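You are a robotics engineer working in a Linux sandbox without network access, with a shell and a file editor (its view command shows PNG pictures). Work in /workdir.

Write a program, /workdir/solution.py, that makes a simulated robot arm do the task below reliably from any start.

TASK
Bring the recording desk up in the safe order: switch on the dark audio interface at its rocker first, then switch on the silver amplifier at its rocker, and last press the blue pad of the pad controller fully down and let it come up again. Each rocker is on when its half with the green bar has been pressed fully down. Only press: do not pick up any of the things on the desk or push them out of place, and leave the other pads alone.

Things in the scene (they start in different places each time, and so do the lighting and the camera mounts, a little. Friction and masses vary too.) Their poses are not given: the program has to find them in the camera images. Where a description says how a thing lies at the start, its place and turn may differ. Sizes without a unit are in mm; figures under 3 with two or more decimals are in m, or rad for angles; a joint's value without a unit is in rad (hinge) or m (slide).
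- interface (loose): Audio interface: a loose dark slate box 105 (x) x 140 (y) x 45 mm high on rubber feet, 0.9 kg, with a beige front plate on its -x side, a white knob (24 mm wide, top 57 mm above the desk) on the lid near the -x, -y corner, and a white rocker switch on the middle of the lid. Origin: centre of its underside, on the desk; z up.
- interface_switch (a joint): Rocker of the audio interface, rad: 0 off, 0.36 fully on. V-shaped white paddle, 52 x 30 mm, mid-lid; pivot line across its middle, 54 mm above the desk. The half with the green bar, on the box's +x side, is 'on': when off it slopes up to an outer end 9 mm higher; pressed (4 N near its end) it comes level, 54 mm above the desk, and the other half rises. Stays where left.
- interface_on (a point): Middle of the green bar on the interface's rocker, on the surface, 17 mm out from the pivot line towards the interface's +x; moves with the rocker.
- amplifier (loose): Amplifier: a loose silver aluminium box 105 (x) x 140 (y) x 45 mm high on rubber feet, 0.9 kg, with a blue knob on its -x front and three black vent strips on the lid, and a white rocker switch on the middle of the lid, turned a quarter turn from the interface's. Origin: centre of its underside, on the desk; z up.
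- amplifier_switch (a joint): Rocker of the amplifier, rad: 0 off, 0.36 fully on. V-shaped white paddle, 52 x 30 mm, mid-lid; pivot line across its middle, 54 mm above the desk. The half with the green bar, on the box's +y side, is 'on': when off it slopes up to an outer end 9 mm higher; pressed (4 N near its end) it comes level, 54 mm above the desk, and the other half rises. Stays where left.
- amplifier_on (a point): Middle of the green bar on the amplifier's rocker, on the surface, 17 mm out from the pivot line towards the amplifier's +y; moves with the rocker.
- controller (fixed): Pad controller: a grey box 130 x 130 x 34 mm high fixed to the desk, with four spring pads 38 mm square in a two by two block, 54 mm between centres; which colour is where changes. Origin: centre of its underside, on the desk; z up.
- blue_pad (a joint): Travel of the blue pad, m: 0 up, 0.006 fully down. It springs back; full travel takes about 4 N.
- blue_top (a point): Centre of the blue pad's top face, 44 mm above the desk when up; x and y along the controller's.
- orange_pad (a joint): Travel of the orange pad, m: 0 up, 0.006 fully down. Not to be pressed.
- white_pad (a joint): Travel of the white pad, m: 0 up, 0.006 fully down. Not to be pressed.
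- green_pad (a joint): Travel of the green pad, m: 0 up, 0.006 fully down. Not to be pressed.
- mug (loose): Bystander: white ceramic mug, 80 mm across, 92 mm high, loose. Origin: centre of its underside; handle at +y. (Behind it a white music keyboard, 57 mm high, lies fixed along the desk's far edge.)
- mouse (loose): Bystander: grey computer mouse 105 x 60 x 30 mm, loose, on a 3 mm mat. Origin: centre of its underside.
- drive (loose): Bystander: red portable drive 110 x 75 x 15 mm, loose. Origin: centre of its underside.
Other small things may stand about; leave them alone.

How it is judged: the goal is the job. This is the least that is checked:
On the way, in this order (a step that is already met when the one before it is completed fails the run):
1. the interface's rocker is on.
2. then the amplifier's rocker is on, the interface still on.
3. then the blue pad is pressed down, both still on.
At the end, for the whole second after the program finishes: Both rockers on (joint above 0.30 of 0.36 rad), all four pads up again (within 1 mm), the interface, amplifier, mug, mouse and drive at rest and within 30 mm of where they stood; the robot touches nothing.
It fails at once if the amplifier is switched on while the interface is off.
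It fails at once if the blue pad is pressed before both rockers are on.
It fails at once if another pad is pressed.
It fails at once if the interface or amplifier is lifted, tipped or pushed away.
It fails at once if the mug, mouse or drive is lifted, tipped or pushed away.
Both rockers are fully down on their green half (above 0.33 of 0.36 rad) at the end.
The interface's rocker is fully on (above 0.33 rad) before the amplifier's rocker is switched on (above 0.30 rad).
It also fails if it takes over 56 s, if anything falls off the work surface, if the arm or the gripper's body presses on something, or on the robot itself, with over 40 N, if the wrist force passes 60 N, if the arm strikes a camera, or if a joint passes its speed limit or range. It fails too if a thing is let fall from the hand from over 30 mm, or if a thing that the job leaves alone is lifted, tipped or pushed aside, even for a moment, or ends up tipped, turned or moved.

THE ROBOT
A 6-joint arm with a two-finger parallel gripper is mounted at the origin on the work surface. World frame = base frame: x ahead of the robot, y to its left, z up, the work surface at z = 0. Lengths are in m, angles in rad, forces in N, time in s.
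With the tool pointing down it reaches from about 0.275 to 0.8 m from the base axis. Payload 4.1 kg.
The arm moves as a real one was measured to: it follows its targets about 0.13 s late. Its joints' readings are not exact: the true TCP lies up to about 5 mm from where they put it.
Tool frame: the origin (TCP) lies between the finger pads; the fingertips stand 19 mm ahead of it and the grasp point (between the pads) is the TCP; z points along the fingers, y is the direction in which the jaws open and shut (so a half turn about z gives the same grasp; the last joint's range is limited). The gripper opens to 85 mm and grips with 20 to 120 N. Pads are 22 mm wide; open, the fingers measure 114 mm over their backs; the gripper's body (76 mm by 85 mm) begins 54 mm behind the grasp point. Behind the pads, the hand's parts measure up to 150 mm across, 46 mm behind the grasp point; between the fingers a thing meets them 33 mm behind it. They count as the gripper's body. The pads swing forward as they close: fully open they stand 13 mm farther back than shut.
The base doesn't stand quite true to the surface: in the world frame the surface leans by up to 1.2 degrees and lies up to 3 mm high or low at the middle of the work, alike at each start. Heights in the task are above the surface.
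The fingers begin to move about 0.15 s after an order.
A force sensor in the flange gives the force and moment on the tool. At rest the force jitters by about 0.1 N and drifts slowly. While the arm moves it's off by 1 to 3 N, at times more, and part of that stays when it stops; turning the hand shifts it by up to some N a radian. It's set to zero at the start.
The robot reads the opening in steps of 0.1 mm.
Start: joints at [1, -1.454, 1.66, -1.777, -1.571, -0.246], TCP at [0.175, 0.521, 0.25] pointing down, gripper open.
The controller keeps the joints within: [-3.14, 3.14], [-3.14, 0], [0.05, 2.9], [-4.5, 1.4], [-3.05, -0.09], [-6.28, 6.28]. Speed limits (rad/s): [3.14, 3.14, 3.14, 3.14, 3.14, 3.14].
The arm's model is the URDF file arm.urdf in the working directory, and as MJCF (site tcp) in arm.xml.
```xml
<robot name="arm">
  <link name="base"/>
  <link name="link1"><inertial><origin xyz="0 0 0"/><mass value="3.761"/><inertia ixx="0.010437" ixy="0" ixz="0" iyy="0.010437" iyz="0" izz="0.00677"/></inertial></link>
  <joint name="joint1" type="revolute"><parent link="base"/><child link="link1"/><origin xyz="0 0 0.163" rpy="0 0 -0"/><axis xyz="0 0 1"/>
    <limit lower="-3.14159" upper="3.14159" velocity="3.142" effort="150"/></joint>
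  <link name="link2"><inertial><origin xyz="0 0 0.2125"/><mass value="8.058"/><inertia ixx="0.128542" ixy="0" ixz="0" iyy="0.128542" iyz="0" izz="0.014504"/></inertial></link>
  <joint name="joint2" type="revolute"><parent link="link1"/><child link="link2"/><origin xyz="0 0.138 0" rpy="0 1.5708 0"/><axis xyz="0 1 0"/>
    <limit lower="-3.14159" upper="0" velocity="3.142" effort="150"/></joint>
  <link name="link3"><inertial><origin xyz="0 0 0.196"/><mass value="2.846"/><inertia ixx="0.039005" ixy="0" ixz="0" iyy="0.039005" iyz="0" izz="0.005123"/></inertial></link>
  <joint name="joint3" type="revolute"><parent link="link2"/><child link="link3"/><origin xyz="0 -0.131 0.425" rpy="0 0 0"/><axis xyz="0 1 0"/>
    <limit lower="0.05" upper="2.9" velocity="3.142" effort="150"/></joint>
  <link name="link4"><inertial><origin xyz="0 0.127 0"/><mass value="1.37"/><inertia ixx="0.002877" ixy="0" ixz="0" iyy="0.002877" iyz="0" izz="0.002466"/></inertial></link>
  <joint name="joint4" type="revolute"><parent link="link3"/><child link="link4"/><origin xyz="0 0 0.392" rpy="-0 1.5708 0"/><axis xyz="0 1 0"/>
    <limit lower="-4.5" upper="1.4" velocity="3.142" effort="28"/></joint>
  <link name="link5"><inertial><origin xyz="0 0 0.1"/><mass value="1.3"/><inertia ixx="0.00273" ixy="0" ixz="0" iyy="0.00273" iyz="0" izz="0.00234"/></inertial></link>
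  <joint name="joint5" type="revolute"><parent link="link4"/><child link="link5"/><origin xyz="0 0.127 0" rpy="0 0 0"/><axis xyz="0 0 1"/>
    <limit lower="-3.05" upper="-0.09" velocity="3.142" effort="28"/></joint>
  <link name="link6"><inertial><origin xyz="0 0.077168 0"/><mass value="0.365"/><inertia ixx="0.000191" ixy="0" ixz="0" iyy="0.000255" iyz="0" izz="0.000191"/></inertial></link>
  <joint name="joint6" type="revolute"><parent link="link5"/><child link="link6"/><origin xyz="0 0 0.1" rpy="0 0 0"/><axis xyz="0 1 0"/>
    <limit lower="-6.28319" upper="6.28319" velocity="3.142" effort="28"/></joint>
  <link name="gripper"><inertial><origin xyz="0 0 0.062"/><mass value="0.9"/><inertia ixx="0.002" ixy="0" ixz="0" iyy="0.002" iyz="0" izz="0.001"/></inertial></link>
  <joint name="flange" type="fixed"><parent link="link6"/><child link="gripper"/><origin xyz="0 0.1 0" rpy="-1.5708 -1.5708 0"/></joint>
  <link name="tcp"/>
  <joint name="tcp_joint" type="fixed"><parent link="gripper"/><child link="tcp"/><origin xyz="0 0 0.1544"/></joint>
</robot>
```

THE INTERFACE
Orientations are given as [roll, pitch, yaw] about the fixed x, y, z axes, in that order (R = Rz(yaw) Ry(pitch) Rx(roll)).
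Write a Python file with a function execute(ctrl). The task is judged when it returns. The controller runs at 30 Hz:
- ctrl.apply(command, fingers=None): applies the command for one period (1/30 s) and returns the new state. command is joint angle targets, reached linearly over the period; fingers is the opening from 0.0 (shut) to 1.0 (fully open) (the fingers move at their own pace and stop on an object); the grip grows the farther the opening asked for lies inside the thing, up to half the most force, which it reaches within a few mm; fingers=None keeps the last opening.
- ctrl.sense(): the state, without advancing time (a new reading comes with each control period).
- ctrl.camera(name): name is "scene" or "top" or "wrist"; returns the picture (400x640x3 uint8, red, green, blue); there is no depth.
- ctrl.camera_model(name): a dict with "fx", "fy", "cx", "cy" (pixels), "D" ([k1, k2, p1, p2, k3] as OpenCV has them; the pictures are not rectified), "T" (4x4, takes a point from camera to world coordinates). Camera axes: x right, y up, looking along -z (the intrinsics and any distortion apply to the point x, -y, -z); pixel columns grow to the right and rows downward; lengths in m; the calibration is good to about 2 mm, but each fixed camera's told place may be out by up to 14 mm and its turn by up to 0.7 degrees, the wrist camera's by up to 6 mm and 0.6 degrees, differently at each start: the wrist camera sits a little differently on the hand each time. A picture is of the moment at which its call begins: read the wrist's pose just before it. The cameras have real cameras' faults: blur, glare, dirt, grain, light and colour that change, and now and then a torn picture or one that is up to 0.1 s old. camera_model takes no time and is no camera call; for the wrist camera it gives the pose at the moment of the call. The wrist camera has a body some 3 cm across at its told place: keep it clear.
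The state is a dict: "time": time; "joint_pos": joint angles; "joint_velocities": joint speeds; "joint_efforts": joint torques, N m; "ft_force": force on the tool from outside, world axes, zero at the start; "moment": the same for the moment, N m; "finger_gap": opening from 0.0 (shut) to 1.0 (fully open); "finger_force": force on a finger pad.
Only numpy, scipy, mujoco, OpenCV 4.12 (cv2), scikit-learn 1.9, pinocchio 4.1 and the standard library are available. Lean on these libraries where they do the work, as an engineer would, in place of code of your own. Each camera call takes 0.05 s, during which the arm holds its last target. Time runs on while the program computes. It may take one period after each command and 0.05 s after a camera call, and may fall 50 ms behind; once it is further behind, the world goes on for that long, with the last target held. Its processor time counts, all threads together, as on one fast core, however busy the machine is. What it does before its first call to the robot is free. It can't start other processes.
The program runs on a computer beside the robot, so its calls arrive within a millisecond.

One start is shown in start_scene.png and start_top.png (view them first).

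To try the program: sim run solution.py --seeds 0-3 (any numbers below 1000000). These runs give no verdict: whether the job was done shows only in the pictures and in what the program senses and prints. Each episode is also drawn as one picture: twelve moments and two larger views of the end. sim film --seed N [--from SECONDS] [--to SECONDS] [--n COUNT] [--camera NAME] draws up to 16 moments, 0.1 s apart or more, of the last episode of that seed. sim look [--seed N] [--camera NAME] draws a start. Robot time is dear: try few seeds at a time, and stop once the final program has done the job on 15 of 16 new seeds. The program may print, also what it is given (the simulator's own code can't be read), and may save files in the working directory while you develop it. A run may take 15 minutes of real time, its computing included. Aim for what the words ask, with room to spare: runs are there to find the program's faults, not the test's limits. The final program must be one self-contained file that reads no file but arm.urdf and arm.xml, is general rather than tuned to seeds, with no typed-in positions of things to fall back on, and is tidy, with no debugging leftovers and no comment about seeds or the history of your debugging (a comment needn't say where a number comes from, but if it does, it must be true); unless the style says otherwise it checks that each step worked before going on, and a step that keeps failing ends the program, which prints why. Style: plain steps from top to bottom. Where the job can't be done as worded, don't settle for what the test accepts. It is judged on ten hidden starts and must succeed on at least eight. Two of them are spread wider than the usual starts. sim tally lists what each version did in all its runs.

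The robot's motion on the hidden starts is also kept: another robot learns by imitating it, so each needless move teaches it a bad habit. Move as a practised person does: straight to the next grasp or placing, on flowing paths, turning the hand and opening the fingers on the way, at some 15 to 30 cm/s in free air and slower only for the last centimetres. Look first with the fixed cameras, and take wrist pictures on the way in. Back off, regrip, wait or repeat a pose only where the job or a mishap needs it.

View /workdir/start_scene.png

View /workdir/start_top.png

```bash
cd /workdir; ls -la; cat arm.xml; sim --help; sim run --help; sim look --help; nproc
```

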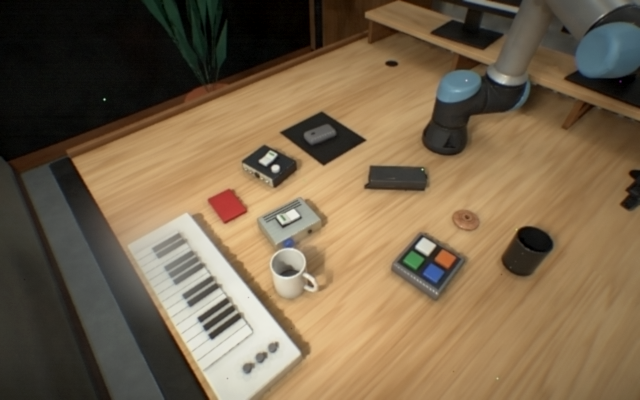

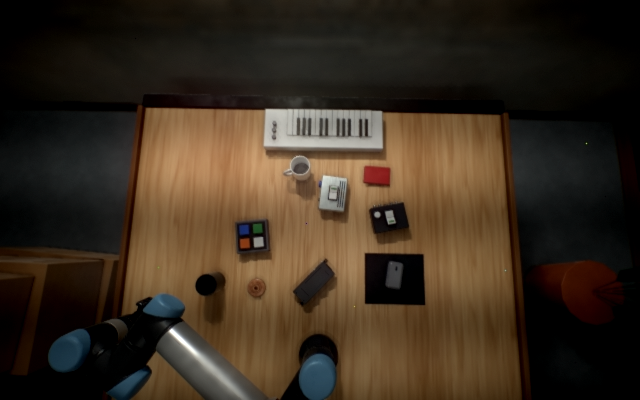

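```text
total 560
drwxr-xr-x  3 agent agent   4096 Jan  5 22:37 .
drwxr-xr-x 23 root  root    4096 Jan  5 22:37 ..
-rw-r--r--  1 agent agent   2853 Jan  1  1970 arm.urdf
-rw-r--r--  1 agent agent   1908 Jan  1  1970 arm.xml
drwxr-xr-x  2 agent agent   4096 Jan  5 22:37 pics
-rw-r--r--  1 agent agent 313384 Jan  1  1970 start_scene.png
-rw-r--r--  1 agent agent 237217 Jan  1  1970 start_top.png
<mujoco model="arm">
  <compiler angle="radian" eulerseq="XYZ"/>
  <worldbody>
    <body name="link1" pos="0 0 0.163" euler="0 0 -0">
      <joint name="joint1" axis="0 0 1" range="-3.14159 3.14159" armature="2.92"/>
      <inertial pos="0 0 0" mass="3.761" fullinertia="0.010437 0.010437 0.00677 0 0 0"/>
      <body name="link2" pos="0 0.138 0" euler="0 1.5708 0">
        <joint name="joint2" axis="0 1 0" range="-3.14159 0" armature="2.92"/>
        <inertial pos="0 0 0.2125" mass="8.058" fullinertia="0.128542 0.128542 0.014504 0 0 0"/>
        <body name="link3" pos="0 -0.131 0.425" euler="0 0 0">
          <joint name="joint3" axis="0 1 0" range="0.05 2.9" armature="2.59"/>
          <inertial pos="0 0 0.196" mass="2.846" fullinertia="0.039005 0.039005 0.005123 0 0 0"/>
          <body name="link4" pos="0 0 0.392" euler="-0 1.5708 0">
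            <joint name="joint4" axis="0 1 0" range="-4.5 1.4" armature="0.302"/>
            <inertial pos="0 0.127 0" mass="1.37" fullinertia="0.002877 0.002877 0.002466 0 0 0"/>
            <body name="link5" pos="0 0.127 0" euler="0 0 0">
              <joint name="joint5" axis="0 0 1" range="-3.05 -0.09" armature="0.297"/>
              <inertial pos="0 0 0.1" mass="1.3" fullinertia="0.00273 0.00273 0.00234 0 0 0"/>
              <body name="link6" pos="0 0 0.1" euler="0 0 0">
                <joint name="joint6" axis="0 1 0" range="-6.28319 6.28319" armature="0.292"/>
                <inertial pos="0 0.077168 0" mass="0.365" fullinertia="0.000191 0.000255 0.000191 0 0 0"/>
                <body name="gripper" pos="0 0.1 0" euler="-1.5708 -1.5708 0">
                  <inertial pos="0 0 0.062" mass="0.9" diaginertia="0.002 0.002 0.001"/>
                  <site name="tcp" pos="0 0 0.1544"/>
                </body>
              </body>
            </body>
          </body>
        </body>
      </body>
    </body>
  </worldbody>
</mujoco>usage: sim [-h] {run,look,film,tally} ...

positional arguments:
  {run,look,film,tally}

options:
  -h, --help            show this help message and exit
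usage: sim run [-h] [--seeds SEEDS] [--film] program

positional arguments:
  program

options:
  -h, --help     show this help message and exit
  --seeds SEEDS
  --film
usage: sim look [-h] [--seed SEED] [--camera CAMERA]

options:
  -h, --help       show this help message and exit
  --seed SEED
  --camera CAMERA
4
```

```bash
cd /workdir; time sim look --seed 0; sim look --seed 0 --camera wrist; sim look --seed 1 --camera top; ls -la pics; sim tally; python3 -c "import cv2,glob;[print(f,cv2.imread(f).shape) for f in glob.glob('pics/*')]"
```

```text
picture: /workdir/pics/look_1.png
picture: /workdir/pics/look_2.png
picture: /workdir/pics/look_3.png
total 1000
drwxr-xr-x 2 agent agent   4096 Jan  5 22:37 .
drwxr-xr-x 3 agent agent   4096 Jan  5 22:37 ..
-rw-r--r-- 1 agent agent 346377 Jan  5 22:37 look_1.png
-rw-r--r-- 1 agent agent 407825 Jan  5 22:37 look_2.png
-rw-r--r-- 1 agent agent 254674 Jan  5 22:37 look_3.png
no runs yet
pics/look_3.png (400, 640, 3)
pics/look_1.png (400, 640, 3)
pics/look_2.png (400, 640, 3)

real	0m1.988s
user	0m0.030s
sys	0m0.000s
```

```bash
cd /workdir; mkdir -p looks; for s in $(seq 0 23); do for c in top scene; do f=$(sim look --seed $s --camera $c | awk '{print $2}'); mv $f looks/${c}_$s.png; done; done
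python3 -c "
import cv2,numpy as np
for c in ['top','scene']:
  im=[cv2.imread(f'looks/{c}_{s}.png') for s in range(12)]
  if c=='top': im=[cv2.resize(i[80:340,130:530],None,fx=1.6,fy=1.6,interpolation=cv2.INTER_CUBIC) for i in im]
  cv2.imwrite(f'm_{c}.png',np.vstack([np.hstack(im[i:i+3]) for i in range(0,12,3)]))
"
```

View /workdir/m_top.png

View /workdir/m_scene.png

View /workdir/pics/look_2.png

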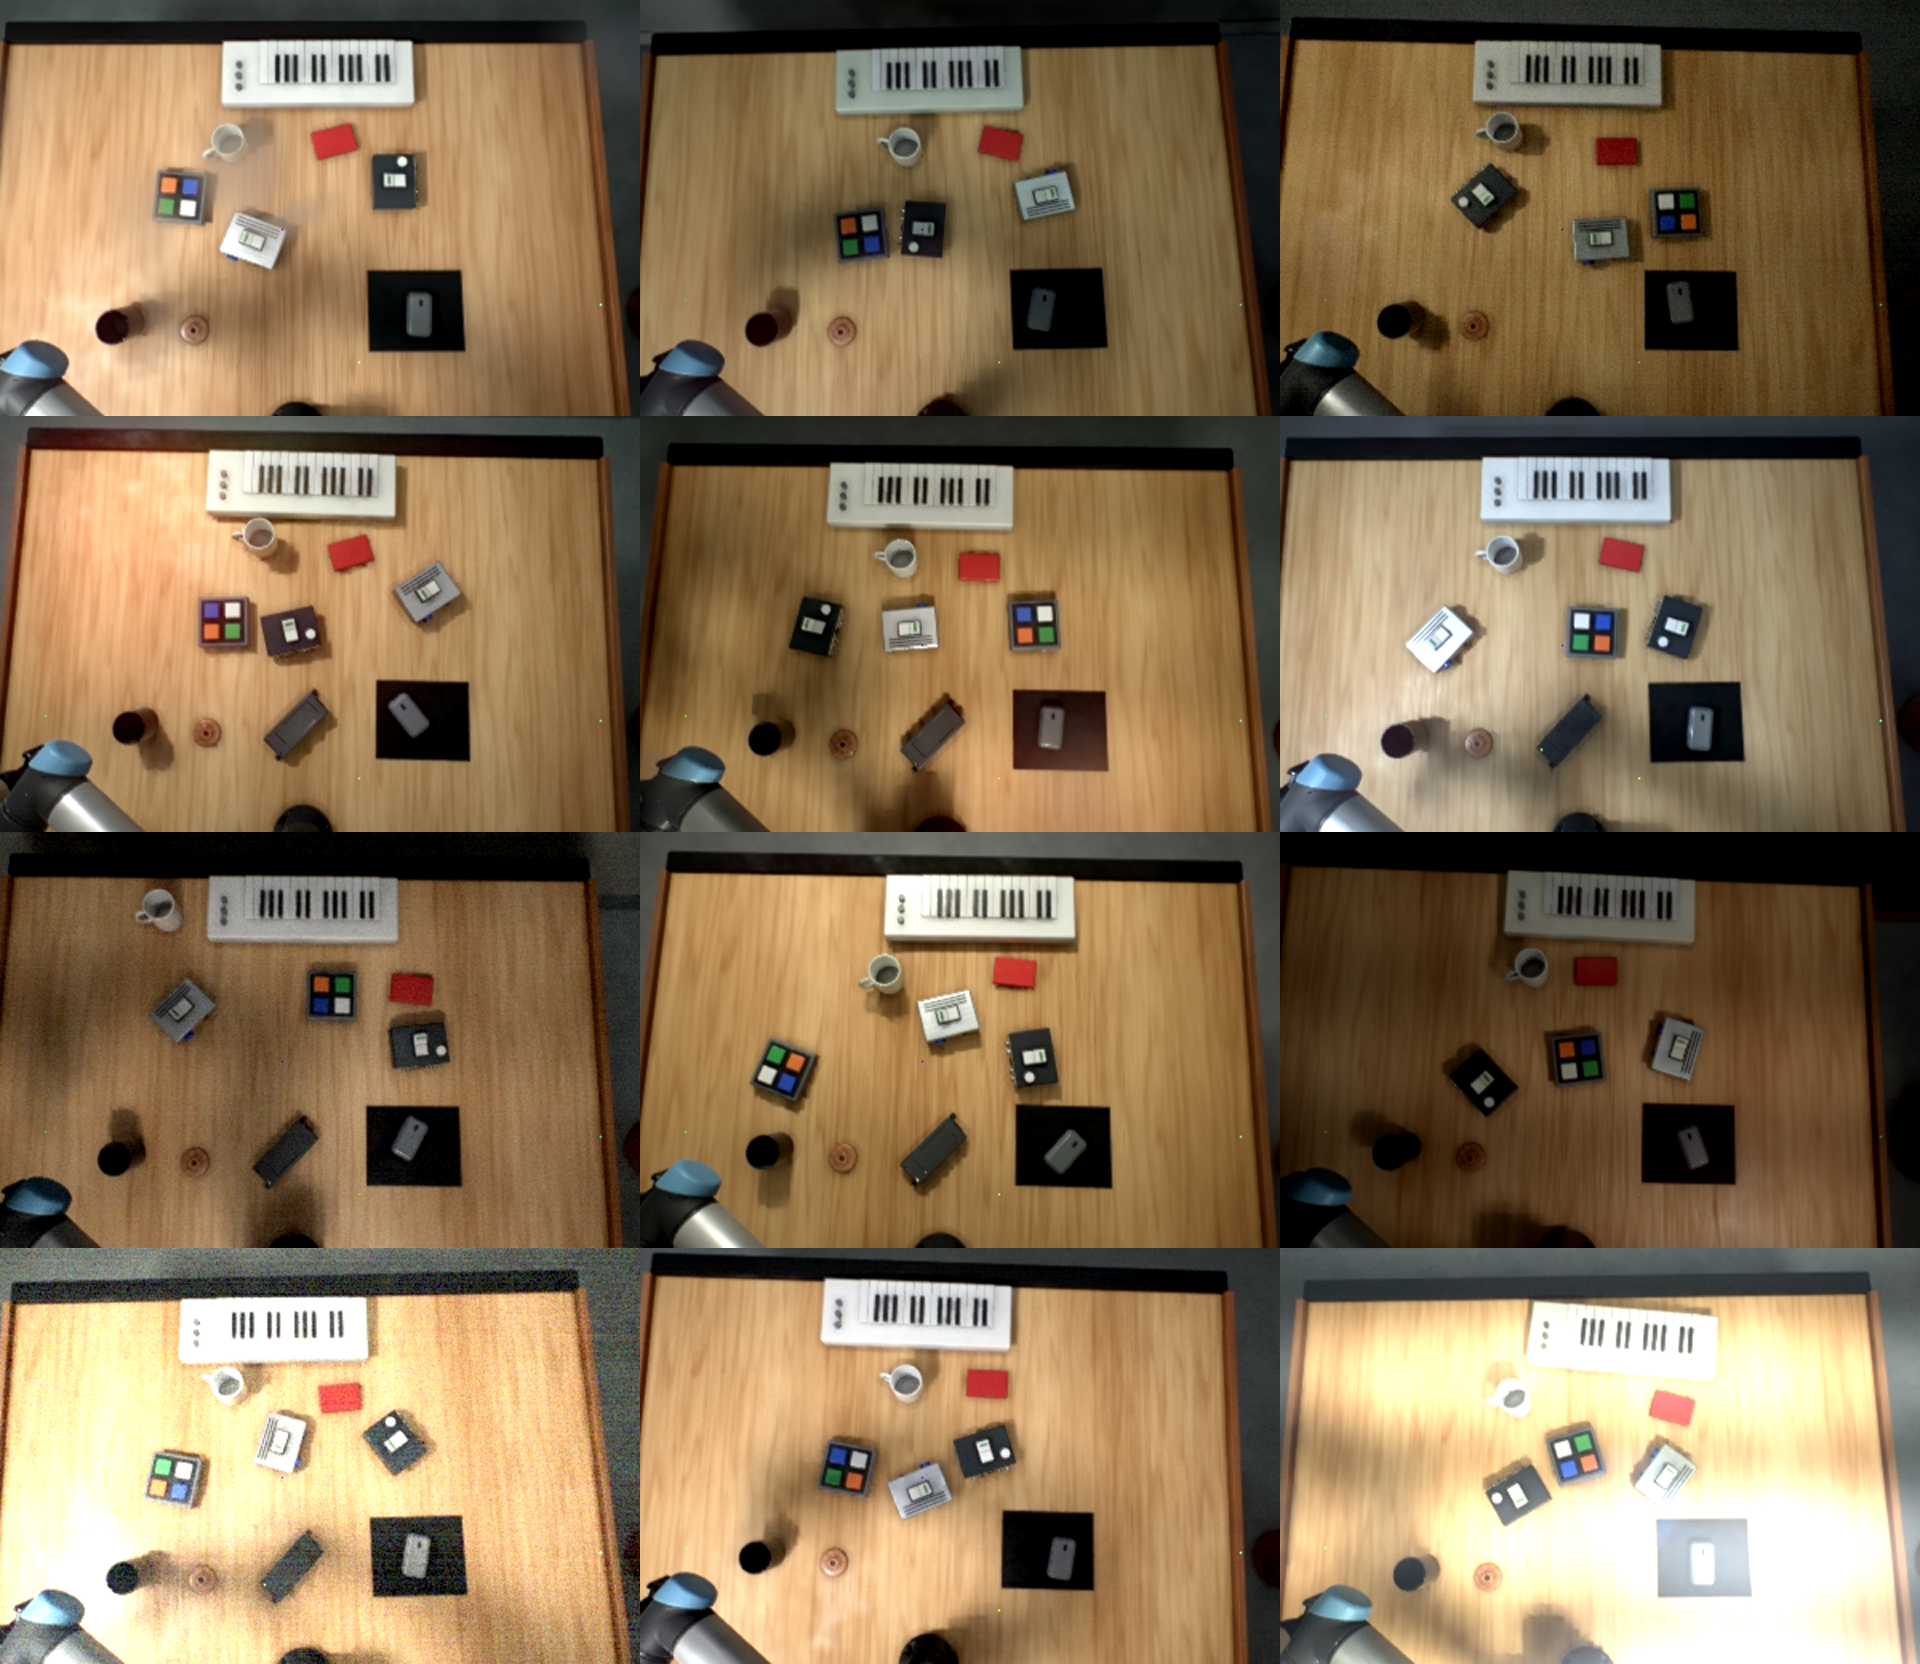

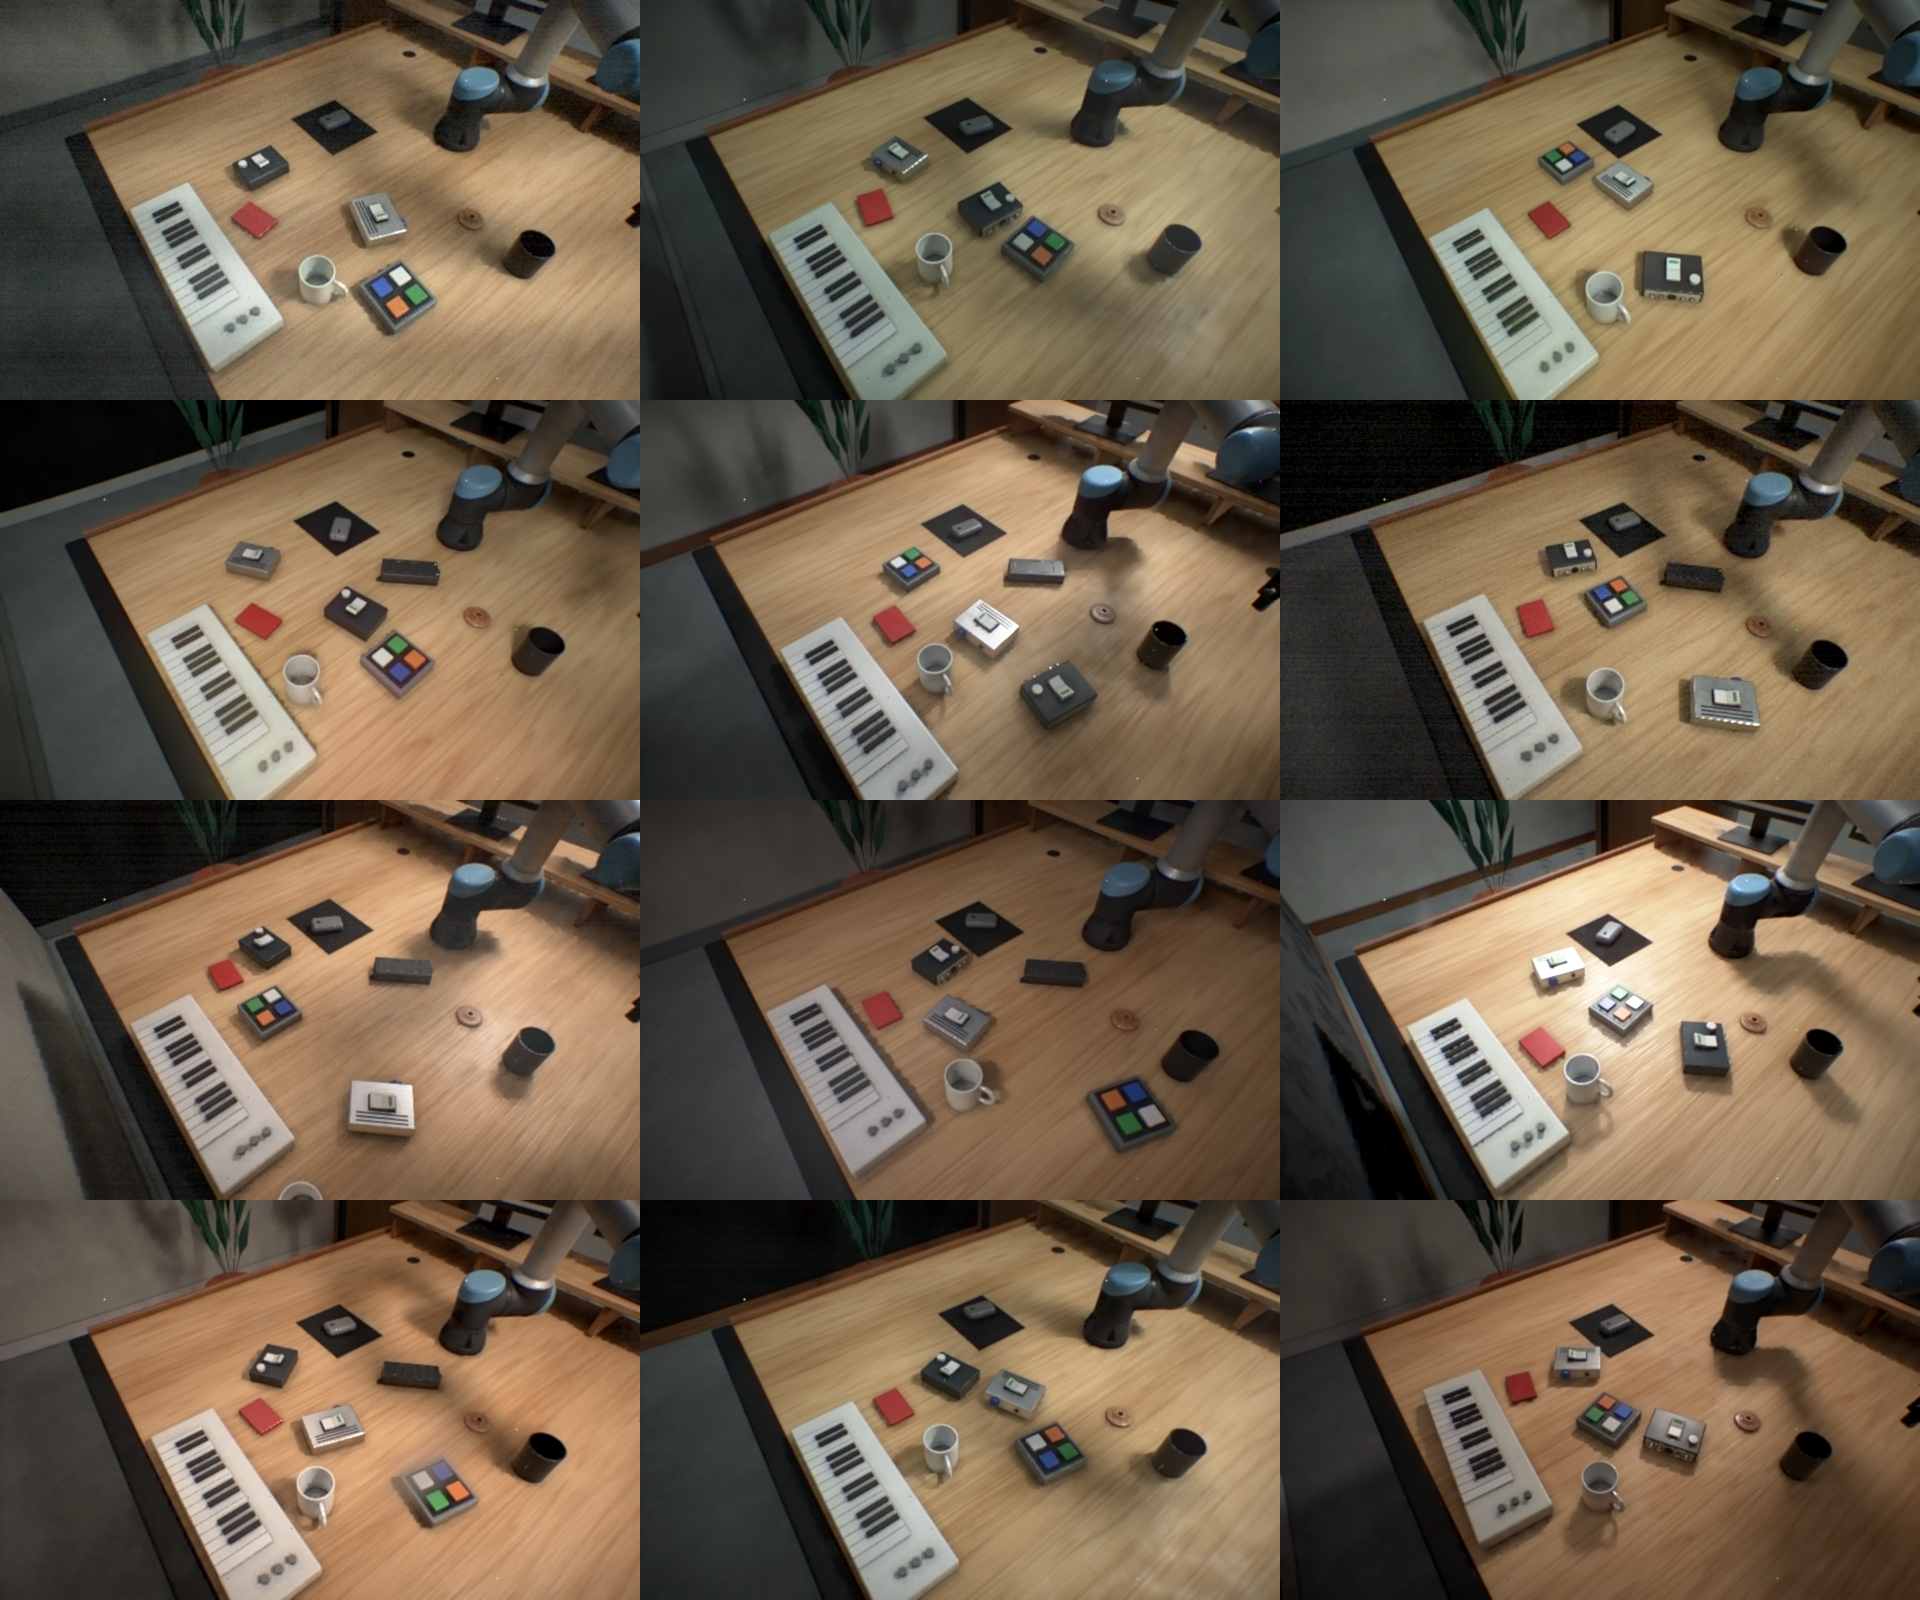

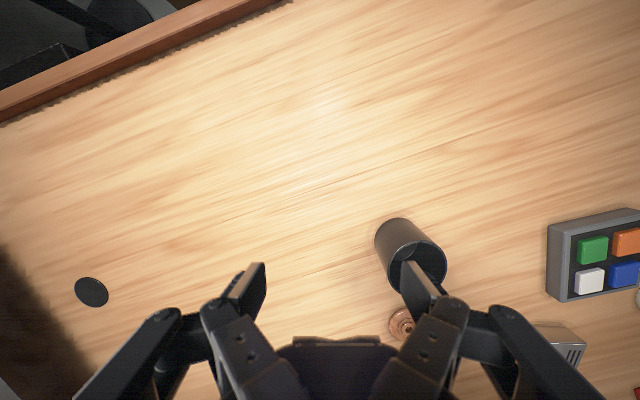

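```bash
cd /workdir; mkdir -p data; cat > probe0.py <<'E'
import numpy as np, pickle, cv2, mujoco
def execute(ctrl):
    np.set_printoptions(precision=4,suppress=True)
    s=ctrl.sense(); print(s)
    d={'s':s}
    for c in ['top','scene','wrist']:
        m=ctrl.camera_model(c); print(c,m); d[c]=(m,[ctrl.camera(c) for _ in range(3)])
    for i in range(40):
        t=ctrl.apply(s['joint_pos'],0.0)
        if i%4==0: print(t['time'],t['finger_gap'],t['finger_force'],t['ft_force'])
    d['shut']=(ctrl.camera_model('wrist'),ctrl.sense(),ctrl.camera('wrist'))
    pickle.dump(d,open('data/p0.pkl','wb'))
E
sim run probe0.py --seeds 0; python3 -c "
import pickle,cv2,numpy as np,mujoco
np.set_printoptions(precision=4,suppress=True)
d=pickle.load(open('data/p0.pkl','rb'))
m=mujoco.MjModel.from_xml_path('arm.xml');D=mujoco.MjData(m)
for s,cm in [(d['s'],d['wrist'][0]),(d['shut'][1],d['shut'][0])]:
  D.qpos[:]=s['joint_pos'];mujoco.mj_forward(m,D)
  T=np.eye(4);T[:3,:3]=D.site_xmat[0].reshape(3,3);T[:3,3]=D.site_xpos[0];print(T);print(np.linalg.inv(T)@np.array(cm['T']))
cv2.imwrite('t.png',np.vstack([np.hstack(d['top'][1]),np.hstack(d['scene'][1]),np.hstack(d['wrist'][1][:2]+[d['shut'][2]])])[...,::-1])
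"
```

View /workdir/t.png

```text
seed 0: ran (3.13 s)
  peaks (forces smoothed over 0.04 s; joint_speed as a share of its limit): {'wrist_N': 0.09, 'joint_speed': 0.0}
  printed:
    {'time': 0.0, 'joint_pos': array([ 0.9999, -1.4535,  1.66  , -1.7773, -1.5708, -0.2461]), 'joint_velocities': array([ 0.0016, -0.0011, -0.0037, -0.0006, -0.0033,  0.0002]), 'joint_efforts': array([  0.462 , -28.6476, -22.5413,  -2.5006,  -0.0015,   0.0079]), 'ft_force': array([0., 0., 0.]), 'moment': array([-0.0001, -0.0012,  0.0007]), 'finger_force': 0.0, 'finger_gap': 0.9996955503512881}
    top {'fx': 290.20000000000005, 'fy': 290.20000000000005, 'cx': 323.4, 'cy': 203.0, 'D': array([0., 0., 0., 0., 0.]), 'T': array([[-0.013 ,  0.9878, -0.1553,  0.3973],
           [-0.9999, -0.0141, -0.006 , -0.0427],
           [-0.0081,  0.1552,  0.9878,  1.1973],
           [ 0.    ,  0.    ,  0.    ,  1.    ]])}
    scene {'fx': 355.1333333333333, 'fy': 355.1333333333333, 'cx': 319.5, 'cy': 199.5, 'D': array([-0.05,  0.06,  0.  ,  0.  ,  0.  ]), 'T': array([[-0.7962, -0.4643,  0.3879,  0.9213],
           [ 0.605 , -0.6192,  0.5006,  0.457 ],
           [ 0.0078,  0.6332,  0.7739,  0.7994],
           [ 0.    ,  0.    ,  0.    ,  1.    ]])}
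    wrist {'fx': 224.26666666666665, 'fy': 240.0, 'cx': 330.8333333333333, 'cy': 217.5666666666667, 'D': array([0., 0., 0., 0., 0.]), 'T': array([[ 0.9478,  0.3077,  0.0841,  0.1998],
           [-0.319 ,  0.9134,  0.2529,  0.5862],
           [ 0.001 , -0.2665,  0.9638,  0.3751],
           [ 0.    ,  0.    ,  0.    ,  1.    ]])}
    0.4833 0.9996955503512881 0.0 [ 0.077  -0.3128 -0.3712]
    0.6167 0.9841686182669789 0.0 [ 0.1731 -0.1512  0.1017]
    0.75 0.7763466042154566 0.0 [0.2457 0.0976 0.4221]
    0.8833 0.5446370023419204 0.0 [-0.0657  0.0549  0.0377]
    1.0167 0.2997892271662763 0.0 [-0.1815 -0.2554 -0.2209]
    1.15 0.05374707259953162 0.0 [ 0.0789  0.0096 -0.1482]
    1.2833 0.0 0.0 [ 0.2315 -0.1519 -0.0354]
    1.4167 0.0 0.0 [0.0522 0.1324 0.0796]
    1.55 0.0 0.0 [ 0.1718 -0.1837 -0.0958]
    1.6833 0.0 0.0 [-0.0744  0.3181 -0.0458]
seed 0 drawn, picture: /workdir/pics/film_1_0.png
1 run
[[ 0.3191  0.9477 -0.      0.1755]
 [ 0.9477 -0.3191 -0.      0.5212]
 [-0.      0.     -1.      0.2503]
 [ 0.      0.      0.      1.    ]]
[[ 0.0001  0.9638  0.2665  0.0694]
 [ 1.      0.0002 -0.001   0.0023]
 [-0.001   0.2665 -0.9638 -0.1249]
 [ 0.      0.      0.      1.    ]]
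[[ 0.3191  0.9477 -0.      0.1755]
 [ 0.9477 -0.3191 -0.      0.5212]
 [-0.      0.     -1.      0.2503]
 [ 0.      0.      0.      1.    ]]
[[ 0.0001  0.9638  0.2665  0.0694]
 [ 1.      0.0002 -0.001   0.0023]
 [-0.001   0.2665 -0.9638 -0.1248]
 [ 0.      0.      0.      1.    ]]
```

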